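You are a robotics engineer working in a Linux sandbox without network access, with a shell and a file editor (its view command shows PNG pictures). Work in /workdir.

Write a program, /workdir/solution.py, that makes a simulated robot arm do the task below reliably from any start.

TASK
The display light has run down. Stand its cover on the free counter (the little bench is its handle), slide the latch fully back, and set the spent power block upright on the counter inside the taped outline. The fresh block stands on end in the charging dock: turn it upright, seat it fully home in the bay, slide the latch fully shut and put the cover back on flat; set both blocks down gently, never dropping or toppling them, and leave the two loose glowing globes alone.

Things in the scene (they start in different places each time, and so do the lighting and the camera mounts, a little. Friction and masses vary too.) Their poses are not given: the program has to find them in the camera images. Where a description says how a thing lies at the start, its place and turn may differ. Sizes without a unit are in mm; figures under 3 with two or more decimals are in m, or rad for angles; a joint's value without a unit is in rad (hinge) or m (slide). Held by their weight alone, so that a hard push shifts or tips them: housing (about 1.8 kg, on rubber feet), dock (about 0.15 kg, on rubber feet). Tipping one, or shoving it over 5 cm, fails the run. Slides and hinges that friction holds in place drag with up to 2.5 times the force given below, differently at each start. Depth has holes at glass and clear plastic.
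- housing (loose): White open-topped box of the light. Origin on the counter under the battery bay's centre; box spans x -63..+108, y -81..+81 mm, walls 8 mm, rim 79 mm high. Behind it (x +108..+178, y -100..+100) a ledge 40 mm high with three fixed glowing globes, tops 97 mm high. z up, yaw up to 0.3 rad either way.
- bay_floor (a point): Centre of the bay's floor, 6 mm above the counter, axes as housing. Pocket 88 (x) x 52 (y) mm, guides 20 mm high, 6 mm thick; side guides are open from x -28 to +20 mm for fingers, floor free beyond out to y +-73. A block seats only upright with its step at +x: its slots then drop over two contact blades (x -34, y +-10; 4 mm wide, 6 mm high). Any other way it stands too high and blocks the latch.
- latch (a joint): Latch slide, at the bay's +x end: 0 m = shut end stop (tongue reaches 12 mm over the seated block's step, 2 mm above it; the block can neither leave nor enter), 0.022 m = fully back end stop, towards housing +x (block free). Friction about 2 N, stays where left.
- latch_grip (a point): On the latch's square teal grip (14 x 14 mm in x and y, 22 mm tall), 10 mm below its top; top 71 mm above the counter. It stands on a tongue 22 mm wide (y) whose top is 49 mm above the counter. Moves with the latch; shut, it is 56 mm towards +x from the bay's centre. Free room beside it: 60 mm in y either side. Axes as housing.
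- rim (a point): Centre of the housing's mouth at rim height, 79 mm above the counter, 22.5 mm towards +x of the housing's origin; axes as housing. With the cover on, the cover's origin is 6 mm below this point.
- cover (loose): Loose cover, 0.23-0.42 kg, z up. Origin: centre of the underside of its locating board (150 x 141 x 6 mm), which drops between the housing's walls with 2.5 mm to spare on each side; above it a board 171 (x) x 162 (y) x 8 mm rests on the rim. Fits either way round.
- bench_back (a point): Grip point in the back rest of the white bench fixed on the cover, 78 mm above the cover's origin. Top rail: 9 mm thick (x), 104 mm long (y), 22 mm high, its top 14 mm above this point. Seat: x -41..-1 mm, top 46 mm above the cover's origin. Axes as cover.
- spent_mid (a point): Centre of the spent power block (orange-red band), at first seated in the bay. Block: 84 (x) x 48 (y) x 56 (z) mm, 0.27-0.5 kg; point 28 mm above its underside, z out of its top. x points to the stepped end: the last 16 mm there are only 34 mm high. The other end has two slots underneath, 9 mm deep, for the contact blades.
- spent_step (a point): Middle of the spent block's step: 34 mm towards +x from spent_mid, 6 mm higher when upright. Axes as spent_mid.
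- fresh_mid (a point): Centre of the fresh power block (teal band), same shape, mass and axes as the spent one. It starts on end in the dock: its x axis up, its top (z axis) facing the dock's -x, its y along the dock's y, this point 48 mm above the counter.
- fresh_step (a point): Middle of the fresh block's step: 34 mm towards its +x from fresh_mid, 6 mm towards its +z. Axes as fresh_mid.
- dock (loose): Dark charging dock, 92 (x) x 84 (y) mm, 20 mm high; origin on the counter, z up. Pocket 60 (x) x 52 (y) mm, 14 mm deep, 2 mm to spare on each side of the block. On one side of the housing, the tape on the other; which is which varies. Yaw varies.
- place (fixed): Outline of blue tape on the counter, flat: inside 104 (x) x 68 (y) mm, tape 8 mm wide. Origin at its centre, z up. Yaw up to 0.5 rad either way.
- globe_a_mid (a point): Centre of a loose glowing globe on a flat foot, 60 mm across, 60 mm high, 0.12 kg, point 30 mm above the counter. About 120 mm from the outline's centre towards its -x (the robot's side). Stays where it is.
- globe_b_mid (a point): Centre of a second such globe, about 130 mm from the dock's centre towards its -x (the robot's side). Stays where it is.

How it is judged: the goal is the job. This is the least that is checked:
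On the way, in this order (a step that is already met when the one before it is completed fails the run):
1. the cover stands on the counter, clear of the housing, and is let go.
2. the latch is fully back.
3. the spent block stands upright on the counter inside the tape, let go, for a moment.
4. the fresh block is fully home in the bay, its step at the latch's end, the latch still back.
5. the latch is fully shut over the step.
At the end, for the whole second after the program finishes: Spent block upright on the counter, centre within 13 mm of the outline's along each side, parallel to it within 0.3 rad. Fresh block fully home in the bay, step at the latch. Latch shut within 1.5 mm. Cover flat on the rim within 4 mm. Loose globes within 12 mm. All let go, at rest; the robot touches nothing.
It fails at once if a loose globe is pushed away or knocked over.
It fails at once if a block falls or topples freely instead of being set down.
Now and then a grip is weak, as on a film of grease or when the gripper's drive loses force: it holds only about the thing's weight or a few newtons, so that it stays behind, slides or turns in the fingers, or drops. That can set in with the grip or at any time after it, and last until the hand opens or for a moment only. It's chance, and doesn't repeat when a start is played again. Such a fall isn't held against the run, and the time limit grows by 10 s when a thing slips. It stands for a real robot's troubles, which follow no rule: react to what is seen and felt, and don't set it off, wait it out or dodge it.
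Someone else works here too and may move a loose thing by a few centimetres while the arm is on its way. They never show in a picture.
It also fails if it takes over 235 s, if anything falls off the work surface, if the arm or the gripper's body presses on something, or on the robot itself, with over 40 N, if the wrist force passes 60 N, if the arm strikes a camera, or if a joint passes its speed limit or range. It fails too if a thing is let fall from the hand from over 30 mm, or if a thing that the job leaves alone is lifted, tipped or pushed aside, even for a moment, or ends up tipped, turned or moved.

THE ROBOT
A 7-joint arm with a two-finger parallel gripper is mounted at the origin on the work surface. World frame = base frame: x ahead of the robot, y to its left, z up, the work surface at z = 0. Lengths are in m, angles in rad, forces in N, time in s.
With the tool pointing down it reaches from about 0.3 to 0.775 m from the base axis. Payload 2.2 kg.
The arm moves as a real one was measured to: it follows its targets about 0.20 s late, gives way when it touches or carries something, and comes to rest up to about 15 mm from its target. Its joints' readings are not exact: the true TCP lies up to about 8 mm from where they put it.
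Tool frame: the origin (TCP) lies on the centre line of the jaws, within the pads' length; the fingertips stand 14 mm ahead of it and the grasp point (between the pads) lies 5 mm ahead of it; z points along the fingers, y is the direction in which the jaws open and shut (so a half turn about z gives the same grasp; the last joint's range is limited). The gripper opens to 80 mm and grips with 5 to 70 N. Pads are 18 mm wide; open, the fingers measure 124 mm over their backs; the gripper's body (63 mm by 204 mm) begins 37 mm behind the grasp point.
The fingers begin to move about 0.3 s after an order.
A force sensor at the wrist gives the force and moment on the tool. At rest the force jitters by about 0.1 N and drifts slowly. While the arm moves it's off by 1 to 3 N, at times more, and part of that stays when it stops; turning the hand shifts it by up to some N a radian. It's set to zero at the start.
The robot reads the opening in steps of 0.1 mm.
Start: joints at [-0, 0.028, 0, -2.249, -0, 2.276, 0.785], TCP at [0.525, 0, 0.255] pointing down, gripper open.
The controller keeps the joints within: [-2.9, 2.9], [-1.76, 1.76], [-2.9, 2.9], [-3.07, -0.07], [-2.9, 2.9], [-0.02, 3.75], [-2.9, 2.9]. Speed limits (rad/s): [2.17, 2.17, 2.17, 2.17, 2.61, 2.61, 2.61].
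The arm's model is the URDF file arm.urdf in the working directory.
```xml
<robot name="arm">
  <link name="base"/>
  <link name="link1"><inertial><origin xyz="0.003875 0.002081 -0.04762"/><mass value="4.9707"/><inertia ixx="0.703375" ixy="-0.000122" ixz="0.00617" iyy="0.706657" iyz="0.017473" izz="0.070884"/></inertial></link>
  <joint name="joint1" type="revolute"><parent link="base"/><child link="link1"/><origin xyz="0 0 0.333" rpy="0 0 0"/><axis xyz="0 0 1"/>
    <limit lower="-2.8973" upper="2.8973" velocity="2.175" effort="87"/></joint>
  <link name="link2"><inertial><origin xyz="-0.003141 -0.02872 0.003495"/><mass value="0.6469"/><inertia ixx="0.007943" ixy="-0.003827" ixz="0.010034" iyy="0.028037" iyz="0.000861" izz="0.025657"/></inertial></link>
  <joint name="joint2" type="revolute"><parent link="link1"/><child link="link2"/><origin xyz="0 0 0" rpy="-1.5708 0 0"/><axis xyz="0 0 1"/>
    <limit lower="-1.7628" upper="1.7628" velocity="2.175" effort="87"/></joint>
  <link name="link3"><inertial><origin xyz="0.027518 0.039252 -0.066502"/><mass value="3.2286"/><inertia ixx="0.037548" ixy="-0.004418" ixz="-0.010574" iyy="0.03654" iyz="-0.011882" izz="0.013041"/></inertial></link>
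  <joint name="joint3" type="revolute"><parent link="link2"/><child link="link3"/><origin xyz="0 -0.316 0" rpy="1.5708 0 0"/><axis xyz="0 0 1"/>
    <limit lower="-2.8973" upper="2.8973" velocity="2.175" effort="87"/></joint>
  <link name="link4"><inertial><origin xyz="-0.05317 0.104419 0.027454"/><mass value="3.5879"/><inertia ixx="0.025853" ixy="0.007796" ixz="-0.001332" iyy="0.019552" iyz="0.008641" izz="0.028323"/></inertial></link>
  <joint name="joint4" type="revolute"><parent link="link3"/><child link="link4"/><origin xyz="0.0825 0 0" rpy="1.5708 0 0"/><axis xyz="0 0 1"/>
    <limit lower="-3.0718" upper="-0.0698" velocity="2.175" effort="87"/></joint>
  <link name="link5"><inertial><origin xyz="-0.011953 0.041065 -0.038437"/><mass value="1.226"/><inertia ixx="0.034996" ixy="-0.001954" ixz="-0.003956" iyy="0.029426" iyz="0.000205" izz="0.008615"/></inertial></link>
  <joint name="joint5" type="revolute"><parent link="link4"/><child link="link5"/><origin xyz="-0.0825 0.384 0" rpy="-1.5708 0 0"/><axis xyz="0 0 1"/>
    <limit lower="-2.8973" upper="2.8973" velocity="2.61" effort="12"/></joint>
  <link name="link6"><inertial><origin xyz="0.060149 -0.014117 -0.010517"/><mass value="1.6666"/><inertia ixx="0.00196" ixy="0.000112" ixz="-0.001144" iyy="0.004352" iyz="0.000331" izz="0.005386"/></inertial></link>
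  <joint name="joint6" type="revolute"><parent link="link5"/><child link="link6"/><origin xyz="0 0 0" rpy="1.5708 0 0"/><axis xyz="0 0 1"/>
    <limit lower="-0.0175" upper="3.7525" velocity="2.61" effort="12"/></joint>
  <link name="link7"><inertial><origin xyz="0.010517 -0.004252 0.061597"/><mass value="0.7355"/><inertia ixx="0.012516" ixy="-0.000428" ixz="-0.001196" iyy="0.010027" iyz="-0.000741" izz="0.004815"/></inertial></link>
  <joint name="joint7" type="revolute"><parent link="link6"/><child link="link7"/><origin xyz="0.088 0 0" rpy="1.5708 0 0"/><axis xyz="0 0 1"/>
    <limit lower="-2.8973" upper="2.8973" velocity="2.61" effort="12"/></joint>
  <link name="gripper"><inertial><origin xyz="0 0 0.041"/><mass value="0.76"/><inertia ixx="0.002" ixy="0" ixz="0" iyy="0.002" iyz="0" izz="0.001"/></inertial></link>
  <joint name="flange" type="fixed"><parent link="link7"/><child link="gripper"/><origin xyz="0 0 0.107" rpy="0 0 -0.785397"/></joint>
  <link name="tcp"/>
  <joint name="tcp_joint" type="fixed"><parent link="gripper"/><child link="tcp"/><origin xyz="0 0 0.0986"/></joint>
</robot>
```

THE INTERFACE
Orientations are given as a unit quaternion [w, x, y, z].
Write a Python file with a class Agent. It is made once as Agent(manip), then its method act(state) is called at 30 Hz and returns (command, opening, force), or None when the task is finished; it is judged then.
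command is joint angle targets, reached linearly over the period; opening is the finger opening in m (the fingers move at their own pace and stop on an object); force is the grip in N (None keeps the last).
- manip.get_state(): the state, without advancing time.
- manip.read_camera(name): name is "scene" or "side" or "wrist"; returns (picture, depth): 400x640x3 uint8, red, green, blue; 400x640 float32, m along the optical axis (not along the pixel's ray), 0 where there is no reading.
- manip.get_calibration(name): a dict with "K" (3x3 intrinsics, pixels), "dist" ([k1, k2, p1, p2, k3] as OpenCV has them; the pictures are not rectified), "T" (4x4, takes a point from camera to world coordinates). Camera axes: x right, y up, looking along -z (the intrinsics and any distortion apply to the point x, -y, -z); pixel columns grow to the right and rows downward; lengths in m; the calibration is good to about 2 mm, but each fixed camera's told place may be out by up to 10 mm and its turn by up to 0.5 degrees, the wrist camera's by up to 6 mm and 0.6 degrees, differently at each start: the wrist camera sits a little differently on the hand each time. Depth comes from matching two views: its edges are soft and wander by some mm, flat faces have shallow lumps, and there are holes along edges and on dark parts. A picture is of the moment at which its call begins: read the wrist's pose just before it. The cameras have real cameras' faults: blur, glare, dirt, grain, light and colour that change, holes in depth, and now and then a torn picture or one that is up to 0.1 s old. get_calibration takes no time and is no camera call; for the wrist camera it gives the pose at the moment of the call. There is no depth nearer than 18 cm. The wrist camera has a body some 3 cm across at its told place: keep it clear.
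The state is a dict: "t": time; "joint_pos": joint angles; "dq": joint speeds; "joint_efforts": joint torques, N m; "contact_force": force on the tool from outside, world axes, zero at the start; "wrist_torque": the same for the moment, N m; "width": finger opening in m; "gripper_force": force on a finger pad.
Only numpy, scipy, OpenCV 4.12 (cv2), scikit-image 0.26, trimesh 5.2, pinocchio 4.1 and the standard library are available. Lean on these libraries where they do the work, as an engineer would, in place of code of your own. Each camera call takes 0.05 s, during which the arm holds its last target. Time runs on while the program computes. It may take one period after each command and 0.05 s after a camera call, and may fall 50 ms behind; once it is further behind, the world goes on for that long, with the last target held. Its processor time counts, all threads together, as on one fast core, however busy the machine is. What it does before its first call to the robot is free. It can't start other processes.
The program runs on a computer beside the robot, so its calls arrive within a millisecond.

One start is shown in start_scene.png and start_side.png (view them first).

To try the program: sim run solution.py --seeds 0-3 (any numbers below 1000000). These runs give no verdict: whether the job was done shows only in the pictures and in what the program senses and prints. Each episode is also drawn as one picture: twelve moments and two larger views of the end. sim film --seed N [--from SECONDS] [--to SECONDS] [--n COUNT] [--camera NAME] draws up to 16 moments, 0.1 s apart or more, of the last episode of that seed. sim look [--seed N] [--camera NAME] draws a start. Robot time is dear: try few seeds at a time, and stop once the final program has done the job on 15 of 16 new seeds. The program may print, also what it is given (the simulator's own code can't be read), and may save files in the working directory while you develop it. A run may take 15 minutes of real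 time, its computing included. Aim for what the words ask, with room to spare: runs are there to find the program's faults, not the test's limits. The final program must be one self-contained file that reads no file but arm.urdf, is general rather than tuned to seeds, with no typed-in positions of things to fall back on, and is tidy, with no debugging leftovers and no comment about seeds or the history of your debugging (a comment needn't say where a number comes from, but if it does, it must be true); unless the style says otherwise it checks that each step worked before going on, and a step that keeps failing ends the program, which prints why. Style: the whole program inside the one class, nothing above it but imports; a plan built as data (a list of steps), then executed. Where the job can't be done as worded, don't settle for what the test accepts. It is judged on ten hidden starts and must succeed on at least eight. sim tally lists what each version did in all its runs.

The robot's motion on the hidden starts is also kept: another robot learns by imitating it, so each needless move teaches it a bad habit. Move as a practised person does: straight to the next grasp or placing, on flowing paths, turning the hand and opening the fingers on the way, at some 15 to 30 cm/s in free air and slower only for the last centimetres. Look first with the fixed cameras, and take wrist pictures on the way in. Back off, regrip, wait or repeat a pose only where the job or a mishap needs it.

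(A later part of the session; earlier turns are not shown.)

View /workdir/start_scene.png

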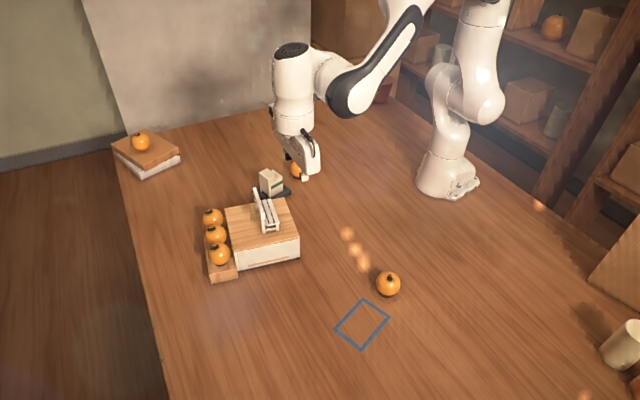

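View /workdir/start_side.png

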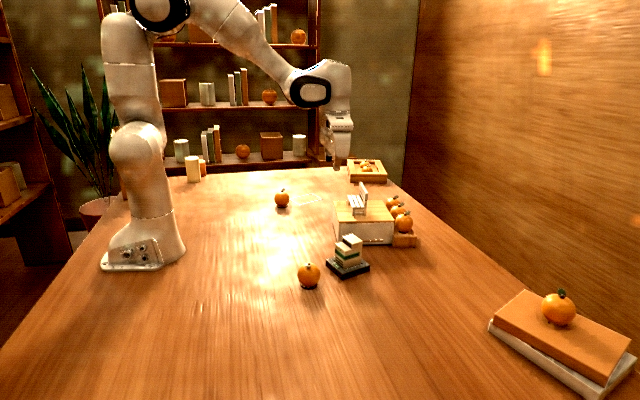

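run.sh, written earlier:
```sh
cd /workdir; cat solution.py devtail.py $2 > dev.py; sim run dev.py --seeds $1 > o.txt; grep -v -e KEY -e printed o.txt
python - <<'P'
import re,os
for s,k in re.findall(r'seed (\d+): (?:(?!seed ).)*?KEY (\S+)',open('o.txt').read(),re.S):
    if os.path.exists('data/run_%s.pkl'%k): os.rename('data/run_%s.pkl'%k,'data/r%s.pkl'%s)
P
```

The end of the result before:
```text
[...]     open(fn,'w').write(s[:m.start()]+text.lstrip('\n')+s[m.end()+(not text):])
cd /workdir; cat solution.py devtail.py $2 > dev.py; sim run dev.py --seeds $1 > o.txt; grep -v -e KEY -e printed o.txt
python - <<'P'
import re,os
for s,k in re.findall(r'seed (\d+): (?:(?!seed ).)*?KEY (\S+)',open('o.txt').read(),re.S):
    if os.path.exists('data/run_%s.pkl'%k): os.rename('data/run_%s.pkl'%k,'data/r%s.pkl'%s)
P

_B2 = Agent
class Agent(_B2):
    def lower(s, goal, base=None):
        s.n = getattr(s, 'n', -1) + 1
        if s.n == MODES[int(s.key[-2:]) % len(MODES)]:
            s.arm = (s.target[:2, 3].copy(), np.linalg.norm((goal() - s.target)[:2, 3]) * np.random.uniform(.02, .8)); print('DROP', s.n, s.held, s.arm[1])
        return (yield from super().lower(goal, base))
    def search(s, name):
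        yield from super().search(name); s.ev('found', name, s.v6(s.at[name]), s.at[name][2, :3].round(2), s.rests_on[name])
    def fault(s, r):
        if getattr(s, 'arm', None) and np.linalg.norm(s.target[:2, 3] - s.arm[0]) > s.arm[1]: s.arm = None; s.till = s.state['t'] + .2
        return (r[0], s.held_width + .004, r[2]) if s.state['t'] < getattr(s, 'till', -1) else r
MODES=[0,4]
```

```bash
cd /workdir; cat > e.py <<'E'
from ed import *
edit(
("            yaw = np.arctan2(last[1, 0], last[0, 0])\n","            yaw = np.arctan2(self.at[name][1, 0], self.at[name][0, 0])\n"),
("""        self.joints = self.inverse(self.target, self.state["joint_pos"] + self.joint_offset, 1, 0)[0]
""","""        measured = self.state["joint_pos"] + self.joint_offset
        self.joints = self.inverse(self.target, measured, 1, 0)[0]
"""),
("Columns of the pads' faces and row of the tips: the fingers are too near to have depth.","Columns of the pads' faces and row of the tips; fingers are too near to have depth."),
("""        change, quality, noise = self.fit_edges(
            view, {part: self.at[part] for part in parts}, frame, level,
            [0.02, 0.02, 0.001, 1e-4, 1e-4, 0.2], 0.25 if self.variance[base][0, 0] < 8e-6 else 0.05)
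""","""        reluctance = 0.25 if self.variance[base][0, 0] < 8e-6 else 0.05
        change, quality, noise = self.fit_edges(
            view, {part: self.at[part] for part in parts}, frame, level,
            [0.02, 0.02, 0.001, 1e-4, 1e-4, 0.2], reluctance)
"""),
("""            self.variance[base] = variance + np.outer(surprise, surprise) / 4  # if seen again, accept
""","""            # An outlier; the wider variance lets it in if the next picture agrees.
            self.variance[base] = variance + np.outer(surprise, surprise) / 4
"""),
("""        ticks = [np.arange(-12, 13) * 0.0014 if k < 3 else np.arange(-4, 5) * 0.025 for k in searched]
""","""        ticks = [np.arange(-12, 13) * 0.0014 if k < 3 else np.arange(-4, 5) * 0.025
                 for k in searched]
"""),
("""            offset = peak - reach + found * (right - left) / (2 * abs(2 * top - left - right) + 1e-6)
""","""            subpixel = (right - left) / (2 * abs(2 * top - left - right) + 1e-6)
            offset = peak - reach + found * subpixel
"""),
("""        worst = eigh(slopes.T * (weights * matched) @ slopes,
                     slopes.T * weights @ slopes + 0.3 * np.eye(len(searched)), eigvals_only=True)[0]
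""","""        possible = slopes.T * weights @ slopes + 0.3 * np.eye(len(searched))
        worst = eigh(slopes.T * (weights * matched) @ slopes, possible, eigvals_only=True)[0]
"""),
("""        inside = [np.linalg.inv(self.at[name]) @ self.at[part] for part in parts]
        skin = np.vstack([self.apply(pose, self.skins[part][0]) for part, pose in zip(parts, inside)])
        normals = np.vstack([self.skins[part][1] @ pose[:3, :3].T for part, pose in zip(parts, inside)])
""","""        pieces = [(np.linalg.inv(self.at[name]) @ self.at[part], self.skins[part])
                  for part in parts]
        skin = np.vstack([self.apply(pose, piece[0]) for pose, piece in pieces])
        normals = np.vstack([piece[1] @ pose[:3, :3].T for pose, piece in pieces])
"""),
("Match the outline to a top view of how much bluer than its surroundings the counter is.","Match the outline to a top view of where the counter is bluer than its surroundings."),
("""        evidence[self.obstacle_footprints(ground)] = 0
""","""        evidence[self.obstacle_map(0.015, None)[self.cells(ground)] > 0] = 0
"""),
("""        return np.r_[hand[:3, 3], middle + (yaw - middle + np.pi) % (2 * np.pi) - np.pi, pitch, roll]
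""","""        yaw = middle + (yaw - middle + np.pi) % (2 * np.pi) - np.pi
        return np.r_[hand[:3, 3], yaw, pitch, roll]
"""),
("""        self.clutter = None  # height map""","""        self.clutter = np.zeros(self.MAP_SIZE)  # height map"""),
("""    def obstacle_footprints(self, ground):
        points = np.vstack([self.apply(pose, self.skins[name][0]) for name, pose in self.at.items()])
        return ndimage.maximum_filter(self.raster(points), 7)[self.cells(ground)] > 0

""",""),
("""                last_picture, lifting = self.state["t"], False
            step, now""","""                last_picture, lifting = self.state["t"], False

            # Ease the path over to where the goal now is; hold back at the gate until it is there.
            step, now"""),
("""                self.opening = 0.0
            if lifting and self.state""","""                self.opening = 0.0

            if lifting and self.state"""),
("""                return True
            if lifting:
""","""                return True

            if lifting:
"""),
)
E
python e.py; awk 'length>100{print FNR": "length}' solution.py; python -m pyflakes solution.py; python - <<'P'
import symtable,builtins,re
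src=open('solution.py').read()
t=symtable.symtable(src,'s','exec'); G={s.get_name() for s in t.get_symbols()}
def walk(t):
    for c in t.get_children():
        for s in c.get_symbols():
            if s.is_global() and s.get_name() not in G and not hasattr(builtins,s.get_name()): print('undefined',c.get_name(),s.get_name())
            if c.get_type()=='function' and s.is_local() and not s.is_referenced() and s.get_name()!='_' and not any(s.get_name() in [x.get_name() for x in d.get_symbols()] for d in c.get_children()): print('unused',c.get_name(),s.get_name())
        walk(c)
walk(t)
for n in set(re.findall(r'def (\w+)',src))|set(re.findall(r'\b[A-Z_]{3,}\b',src))|G:
    if len(re.findall(r'\b'+n+r'\b',src))<2: print('once',n)
import solution
for a in set(re.findall(r'self\.(\w+)',src)):
    if not hasattr(solution.Agent,a) and not re.search(r'self\.'+a+r'\b',src[src.index('def __init__'):src.index('def plan')]): print('attr',a)
P
cat devtail.py | head -60
```

```text
unused find_things x
unused find_things y
unused cover_grasp tilt
unused genexpr .0
unused genexpr .0
unused genexpr .0
unused genexpr .0
unused fit_fallen centre
unused fit_fallen yaw
unused obstacle_map without
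unused genexpr .0
unused see_grip view
unused genexpr .0
unused genexpr .0
unused genexpr .0
unused skin spacing
once act
once MORPH_TOPHAT
once __init__
once MORPH_GRADIENT
once MORPH_ELLIPSE
once LOCAL_WORLD_ALIGNED
once ICP
once Agent
once BORDER_REPLICATE
once LUT

import pickle as _p, time as _t, traceback as _tb
_Base = Agent
class Agent(_Base):
    def __init__(s, m):
        super().__init__(m); s.L = dict(ticks=[], fits=[], ev=[], pics=[], fixed=[]); s.key = None
        class W:
            get_state = staticmethod(m.get_state); get_calibration = staticmethod(m.get_calibration)
            @staticmethod
            def read_camera(n):
                r = m.read_camera(n)
                s.L['pics' if n == 'wrist' else 'fixed'].append((s.state['t'], n) + tuple(r)); return r
        s.manip = W
    def ev(s, *a):
        s.L['ev'].append((s.state['t'],) + a)
    def v6(s, T): return (np.r_[T[:3, 3], pin.log3(T[:3, :3].copy())] * 1e3).round(1)
    def fit_edges(s, view, parts, frame, searched, spread, *a):
        r = super().fit_edges(view, parts, frame, searched, spread, *a)
        s.L['fits'].append(dict(t=s.state['t'], pic=len(s.L['pics']) - 1, view={k: v for k, v in view.items() if k not in ('image', 'depth')}, parts=dict(parts), frame=frame, searched=searched, spread=spread, change=r[0].copy(), q=r[1], at=dict(s.at), held=s.held, grip=s.grip, state=s.state))
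        return r
    def fit_depth(s, name, starts, *a, **k):
        r = super().fit_depth(name, starts, *a, **k); s.ev('icp', name, s.v6(np.linalg.inv(s.at[name]) @ r[0]), round(r[1], 2)); return r
    def feel_down(s, stops, goal, *a):
        w = yield from super().feel_down(stops, goal, *a); s.ev('landed', s.held, s.v6(np.linalg.inv(goal() @ s.DOWN) @ s.hand() @ s.DOWN), w.round(2)); return w
    def pick(s, n, g):
        yield from super().pick(n, g); s.ev('picked', n, s.v6(s.grip @ g), s.state['width'], s.state['gripper_force'], s.v6(s.at[n]))
    def release(s, b, *a):
        n = s.held; yield from super().release(b, *a)
        s.ev('released', n, b, s.v6(s.at[n] if b == 'counter' else np.linalg.inv(s.seat(n, b)) @ s.at[n]))
    def slide_latch(s, p):
        yield from super().slide_latch(p); s.ev('latch', p, 'seat', s.v6(s.seat('cover', 'housing')))
    def fault(s, r): return r
    def act(s, st):
        if s.key is None:
            s.key = '%.6f' % s.manip.get_calibration('scene')['T'][0, 3]; print('KEY', s.key)
        t = _t.process_time()
        try: r = super().act(st)
        except Exception: print(_tb.format_exc()); r = None
        if np.linalg.norm(st['contact_force']) > 40 or st['t'] > 200 or np.abs(st['dq']).max() > 2.1: print('DEV ABORT'); r = None
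        if r is not None:
            r = s.fault(r)
            s.L['ticks'].append((st, r, s.target, s.kinematics(st['joint_pos'] + s.joint_offset)[0], _t.process_time() - t))
        else:
            print('END %.1f' % st['t'])
            for k in ('pics', 'fixed'): s.L[k] = [(t, n, cv2.imencode('.jpg', im, [1, 97])[1], cv2.imencode('.png', (d * 1e4).astype(np.uint16))[1]) for t, n, im, d in s.L[k]]
            s.L['lens'] = s.lens; _p.dump(s.L, open('data/run_%s.pkl' % s.key, 'wb'))
        return r
```

```bash
cd /workdir; cat > f_latch.py <<'E'

_B2 = Agent
class Agent(_B2):
    def close(s, name, *a):
        yield from super().close(name, *a)
        if name == 'latch':
            s.nl = getattr(s, 'nl', 0) + 1
            if s.nl in (1, 3): s.arm = s.hand()[:2, 3].copy()
    def fault(s, r):
        if getattr(s, 'arm', None) is not None and np.linalg.norm(s.target[:2, 3] - s.arm) > 0.004: s.arm = None; s.till = s.state['t'] + 1.0; print('latch let go', s.state['t'])
        return (r[0], 0.018, r[2]) if s.state['t'] < getattr(s, 'till', -1) else r
E
bash run.sh 22 f_latch.py; bash run.sh 20 f2.py
```

```text
seed 22: ran (57.01 s, 1.23 s of it while the program computed)
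  peaks (forces smoothed over 0.04 s; joint_speed as a share of its limit): {'wrist_N': 10.05, 'joint_speed': 0.64}
    latch let go 9.95
    12.7 s, slide the latch back: the latch did not reach its end stop; trying again.
    latch let go 39.6583
    42.4 s, slide the latch shut: the latch did not reach its end stop; trying again.
    END 55.3
seed 22 drawn, picture: /workdir/pics/film_45_22.png
1 run
seed 20: ran (47.0 s, 1.55 s of it while the program computed)
  peaks (forces smoothed over 0.04 s; joint_speed as a share of its limit): {'wrist_N': 10.24, 'joint_speed': 0.76}
    DROP 0 cover 0.15178061806659765
    5.4 s, stand the cover on the counter: the cover slipped from the fingers; trying again.
    END 45.4
seed 20 drawn, picture: /workdir/pics/film_46_20.png
1 run
```

View /workdir/pics/film_45_22.png

View /workdir/pics/film_46_20.png

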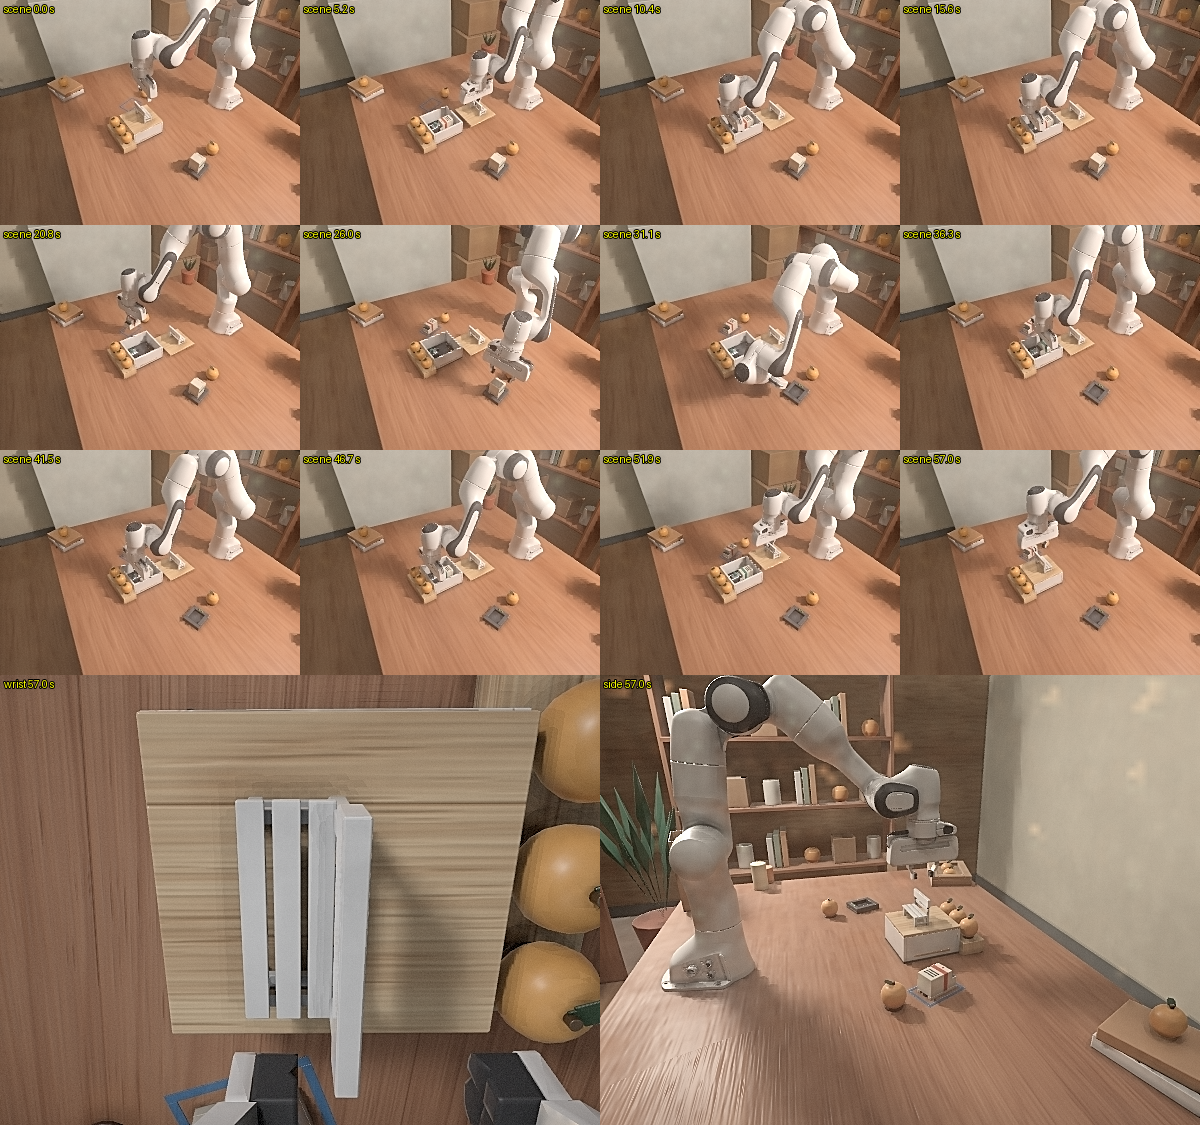

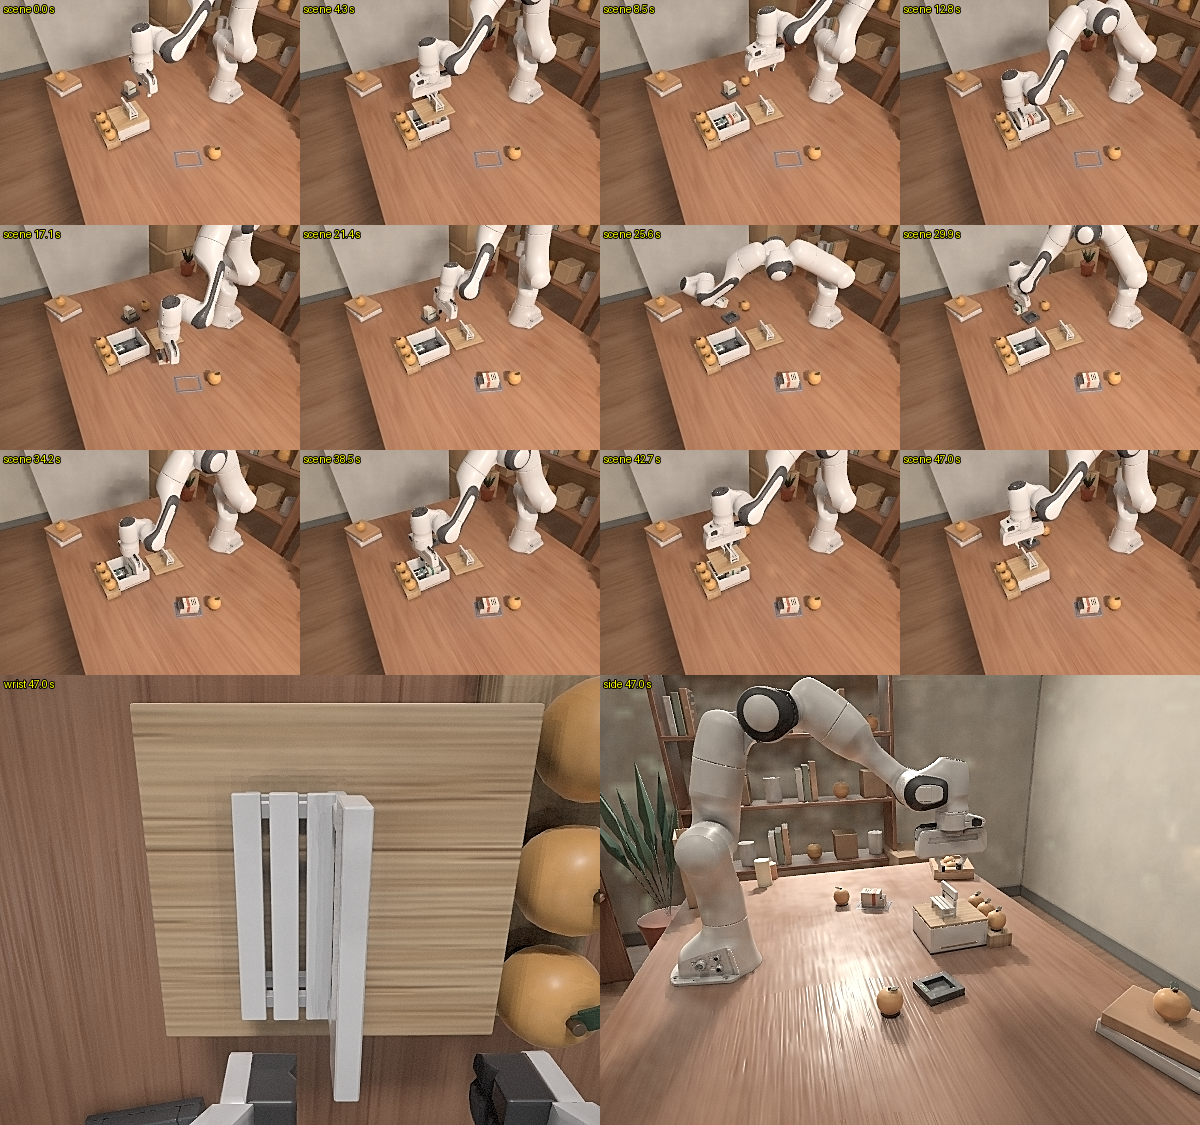

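```bash
cd /workdir; sed 's/np.random.uniform(.02, .8)/0.5/; s/MODES=\[0,4\]/MODES=[0]/' f2.py > f3.py; bash run.sh 20 f3.py; python show.py 20 e | head -30
```

```text
seed 20: ran (47.78 s, 2.0 s of it while the program computed)
  peaks (forces smoothed over 0.04 s; joint_speed as a share of its limit): {'wrist_N': 9.45, 'joint_speed': 0.75}
    DROP 0 cover 0.10866519956623782
    5.1 s, stand the cover on the counter: the cover slipped from the fingers; trying again.
    END 46.1
seed 20 drawn, picture: /workdir/pics/film_47_20.png
1 run
== seed 20
3.5 picked cover [ 1.  -0.   0.  -0.   0.5 -0. ] 0.008664 59.997777342796326 [606.7 -32.9  73.    0.    0.   30.3]
8.4 found cover [412.1 -39.1  -0.1  -0.   -0.   35.8] [ 0. -0.  1.] counter
13.5 latch 0.022 seat [606.7 -32.9  73.    0.    0.   30.3]
15.4 picked spent [ 0.6 -0.  -0.4 -0.   0.7 -0. ] 0.047652 60.000205636024475 [583.3 -32.7  34.    0.    0.   31.2]
19.0 landed spent [ 1.1  0.3 -0.4  2.2 -3.1 -3. ] [-0.91 -0.54  6.09 -0.3   0.31 -0.01]
19.5 released spent tape [ 0.9  0.2 -0.  -0.  -0.  -3.7]
24.0 picked fresh [ 0.1 -0.  -0.4  0.  -1.3 -0. ] 0.047652 59.96010482311249 [  484.   -279.6    48.    177.3 -1563.5   177.3]
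26.7 landed fresh [ 0.6 -0.   1.1 -3.4  1.2  0.2] [-0.32  0.77  4.83  0.11  0.94 -0.19]
30.0 picked fresh [-3.6  0.   2.5 -0.  -6.5  0. ] 0.047652 59.99891996383667 [ 508.3 -383.2   28.    -0.     0.   234.3]
34.3 landed fresh [-0.1  0.1  0.4 -0.4 -0.3  0.3] [-1.56  0.04  2.71  0.04  0.36  0.  ]
34.7 released fresh housing [ 0.   0.2 -0.  -0.   0.   1.3]
38.1 latch 0.0 seat [606.7 -32.9  73.    0.    0.   30.3]
41.5 picked cover [-0.3  0.  -0.   0.  -1.6 -0. ] 0.008664 60.00044345855713 [411.6 -39.4  -0.1  -0.   -0.   36.4]
44.6 landed cover [ 0.3 -1.   0.1 -1.6 -1.9 -0.4] [-3.18  0.77  7.28  0.15  0.68 -0.01]
45.1 released cover housing [ 0.9  0.4  0.  -0.  -0.   0.8]
```

```bash
cd /workdir; sed -i 's/\* 0.5)/* 0.25)/' f3.py; bash run.sh 20 f3.py; python show.py 20 e | head -12
```

```text
seed 20: ran (38.43 s, 12.54 s of it while the program computed)
  peaks (forces smoothed over 0.04 s; joint_speed as a share of its limit): {'wrist_N': 7.95, 'joint_speed': 0.83}
    DROP 0 cover 0.05432984779810153
    4.9 s, stand the cover on the counter: the cover slipped from the fingers; trying again.
    20.6 s, stand the cover on the counter: the cover is not to be seen; trying again.
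    24.8 s, stand the cover on the counter: the cover is not to be seen; trying again.
    28.7 s, stand the cover on the counter: the cover is not to be seen; trying again.
    32.6 s, stand the cover on the counter: the cover is not to be seen; trying again.
    Giving up: could not stand the cover on the counter: the cover is not to be seen.
    END 36.5
seed 20 drawn, picture: /workdir/pics/film_48_20.png
1 run
== seed 20
3.5 picked cover [ 1.1  0.   0.  -0.   1.  -0. ] 0.008664 59.99445140361786 [606.7 -32.9  73.    0.    0.   30.2]
9.1 found cover [ 478.1  -36.7   46.    11.2 -641.1   25.4] [0.6 0.  0.8] counter
14.8 picked cover [ -0.3 -12.6   0.9   0.    3.3  -0. ] 0.009804 57.80861905077472 [ 478.1  -36.7   46.    11.  -641.1   24.7]
```

View /workdir/pics/film_48_20.png

```bash
cd /workdir; python show.py 20 efv 13 22 | head -60
```

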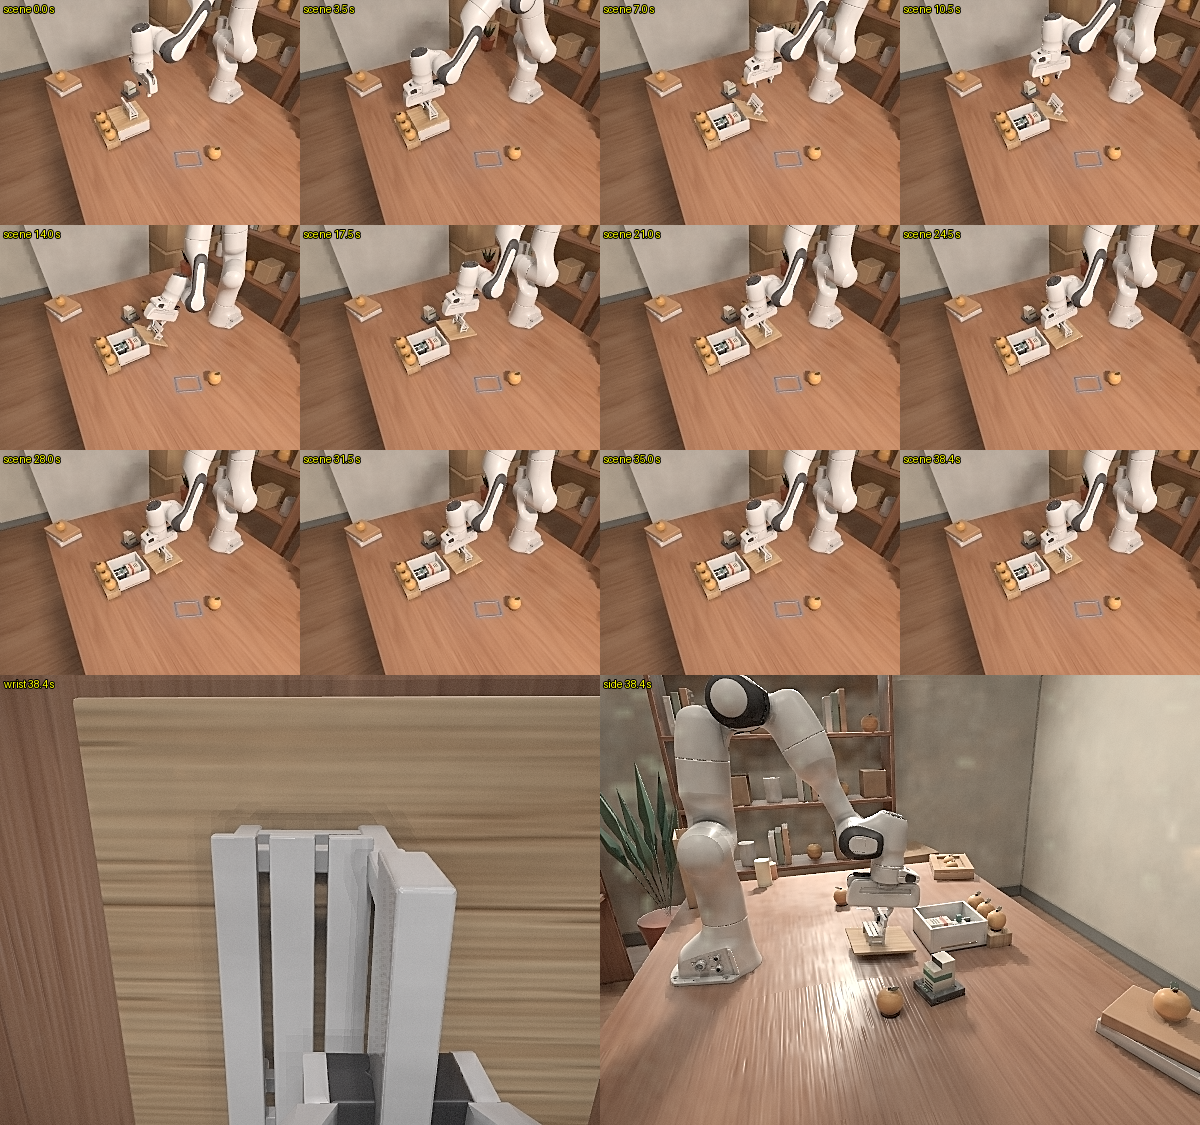

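```text
== seed 20
13.2    #16 cover [ 1.6  0.3  0.  -0.  -0.   7. ] q0.42 v0.03 z0.138
13.5    #17 cover [ 1.8  0.5  0.9 -0.   0.   7.3] q0.65 v0.03 z0.129
14.8 picked cover [ -0.3 -12.6   0.9   0.    3.3  -0. ] 0.009804 57.80861905077472 [ 478.1  -36.7   46.    11.  -641.1   24.7]
14.8    #18 cover* [ 0.1  0.9 -0.6 -0.1  0.5 -3.2] q0.00 v0.01 z0.110
15.3    #19 cover* [-0.4 -0.4 -6.1 -0.2 -0.7  4.6] q0.00 v0.03 z0.119
15.3    #19 cover* [-0.3  0.5  0.8 -0.2  0.1 -2.9] q0.00 v0.03 z0.119
15.3    #19 cover* [ 0.   0.4 -7.7  0.3 99.9  6.4] q0.00 v0.03 z0.119
15.3    #19 cover* [ -0.4   0.4 -17.1   0.2  23.3  -3.7] q0.00 v0.03 z0.119
15.3    #19 cover* [-1.1  0.5 -1.6  0.1 -0.2  3.5] q0.00 v0.03 z0.119
15.3    #19 cover* [-0.5 -0.4 -6.  -0.2 99.4  4.6] q0.00 v0.03 z0.119
15.3    #19 cover* [  0.   -0.4  -6.1  -0.3 -99.7   5.1] q0.00 v0.03 z0.119
15.3    #19 cover* [-0.6 -0.3  0.6 -0.2 -0.1 -2.7] q0.00 v0.03 z0.119
15.3    #19 cover* [ -0.    0.  -10.1   0.1 -73.7   1.2] q0.00 v0.03 z0.119
15.3    #19 cover* [-0.2 -0.3  0.  -0.1 -0.5  0.2] q0.00 v0.03 z0.119
15.3    #19 cover* [  0.8   0.   -7.2  -0.  101.9  -0.9] q0.00 v0.03 z0.119
17.9    #20 cover* [-0.2 -0.3 -4.3  0.2  0.3  1.5] q0.00 v0.15 z0.136
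17.9    #20 cover* [-0.5  1.  -1.1 -0.1 -0.6  5.8] q0.00 v0.15 z0.136
17.9    #20 cover* [ 0.3  0.9 -0.3  0.1  0.3 -2.9] q0.00 v0.15 z0.136
17.9    #20 cover* [ -0.2  -0.3 -17.3   0.2  24.6  -1.2] q0.00 v0.15 z0.136
17.9    #20 cover* [-0.1  0.3  0.9  0.1 49.2  4.8] q0.00 v0.15 z0.136
17.9    #20 cover* [ 0.4 -0.5 -3.4  1.1 77.4 -3.5] q0.00 v0.15 z0.136
17.9    #20 cover* [ -0.2  -0.3  -4.3   0.2 -99.7   1.5] q0.00 v0.15 z0.136
17.9    #20 cover* [-0.6  0.4  0.7  0.  -0.9 -1.4] q0.00 v0.15 z0.136
17.9    #20 cover* [-1.2  0.3  0.6  0.2  0.  -0.2] q0.00 v0.15 z0.136
17.9    #20 cover* [-0.  -0.6 -0.3 -0.2 -0.6 -1.6] q0.00 v0.15 z0.136
17.9    #20 cover* [-0.1 -0.  12.4  0.1 74.4 -2.7] q0.00 v0.15 z0.136
18.2    #21 cover* [ 1.2 -0.7 -2.3  0.9 -0.2  3. ] q0.00 v0.03 z0.100
18.2    #21 cover* [-0.4  0.9 -0.4 -0.2 -0.3  6.7] q0.00 v0.03 z0.100
18.2    #21 cover* [ 0.4  0.6 -0.4 -0.1  0.4 -5.4] q0.00 v0.03 z0.100
18.2    #21 cover* [-0.8  0.7 -0.7 -0.1 -0.2 10.2] q0.00 v0.03 z0.100
18.2    #21 cover* [-0.   0.4 -2.8  0.  50.3  3.9] q0.00 v0.03 z0.100
18.2    #21 cover* [  0.2   0.7  -6.    0.1 100.1   3.3] q0.00 v0.03 z0.100
18.2    #21 cover* [ -0.2   0.1  -4.4   0.5 -51.3  19.1] q0.00 v0.03 z0.100
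18.2    #21 cover* [-0.7  0.4  0.6  0.1 -0.2 -0.2] q0.00 v0.03 z0.100
18.2    #21 cover* [-1.2  0.3  0.2  0.1  1.3  0.6] q0.00 v0.03 z0.100
18.2    #21 cover* [-0.2 -0.7 -0.6 -0.  -0.5 -2. ] q0.00 v0.03 z0.100
18.2    #21 cover* [ 0.6 -0.1 -7.2  0.  99.1 -0.6] q0.00 v0.03 z0.100
18.6    #22 cover* [ 0.1  0.6 -6.   0.2  0.4  3.5] q0.00 v0.04 z0.110
18.6    #22 cover* [-0.5  0.7 -0.6 -0.  -0.5  3.9] q0.00 v0.04 z0.110
18.6    #22 cover* [ 0.4  0.9 -0.3  0.1  0.8 -4.1] q0.00 v0.04 z0.110
18.6    #22 cover* [-1.   0.6 -0.5 -0.1 -0.6  5.5] q0.00 v0.04 z0.110
18.6    #22 cover* [ -0.5  -0.4 -17.6   0.1  74.6   5.8] q0.00 v0.04 z0.110
18.6    #22 cover* [  0.1   0.6  -6.    0.2 100.4   3.5] q0.00 v0.04 z0.110
18.6    #22 cover* [  0.4  -0.5  -3.3   0.4 -75.8  11.6] q0.00 v0.04 z0.110
18.6    #22 cover* [-0.7  0.4  0.7  0.1 -0.6 -0.9] q0.00 v0.04 z0.110
18.6    #22 cover* [  0.2  -0.2 -10.1  -0.3 -73.8   3.4] q0.00 v0.04 z0.110
18.6    #22 cover* [-1.2 -0.2 16.9 -0.  76.  -4.4] q0.00 v0.04 z0.110
18.6    #22 cover* [-0.1  0.  12.7  0.1 74.8 -2. ] q0.00 v0.04 z0.110
18.9    #23 cover* [ 0.   0.6 -5.8  1.1  2.   5.4] q0.00 v0.04 z0.096
18.9    #23 cover* [-1.1  0.9 -0.6 -0.1 -0.7  5.2] q0.00 v0.04 z0.096
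18.9    #23 cover* [ 0.3  0.8 -0.4 -0.1  0.3 -2.5] q0.00 v0.04 z0.096
18.9    #23 cover* [-0.9  0.7 -0.8 -0.2 -1.2  6.8] q0.00 v0.04 z0.096
18.9    #23 cover* [-0.2 -0.2  1.8  0.2 50.5  6.8] q0.00 v0.04 z0.096
18.9    #23 cover* [ -0.    0.6  -5.8   1.1 101.9   5.3] q0.00 v0.04 z0.096
18.9    #23 cover* [  0.5  -0.6  -3.5   0.1 -76.6  11.2] q0.00 v0.04 z0.096
18.9    #23 cover* [-0.5  0.4  0.6  0.  -0.3 -0.3] q0.00 v0.04 z0.096
18.9    #23 cover* [  0.3  -0.2 -10.   -0.1 -75.2   2.2] q0.00 v0.04 z0.096
18.9    #23 cover* [ 0.1 -0.5 -0.3  0.1  0.6 -4.5] q0.00 v0.04 z0.096
18.9    #23 cover* [-0.3 -0.   5.8  0.  98.8 -1. ] q0.00 v0.04 z0.096
Exception ignored on flushing sys.stdout:
BrokenPipeError: [Errno 32] Broken pipe
```

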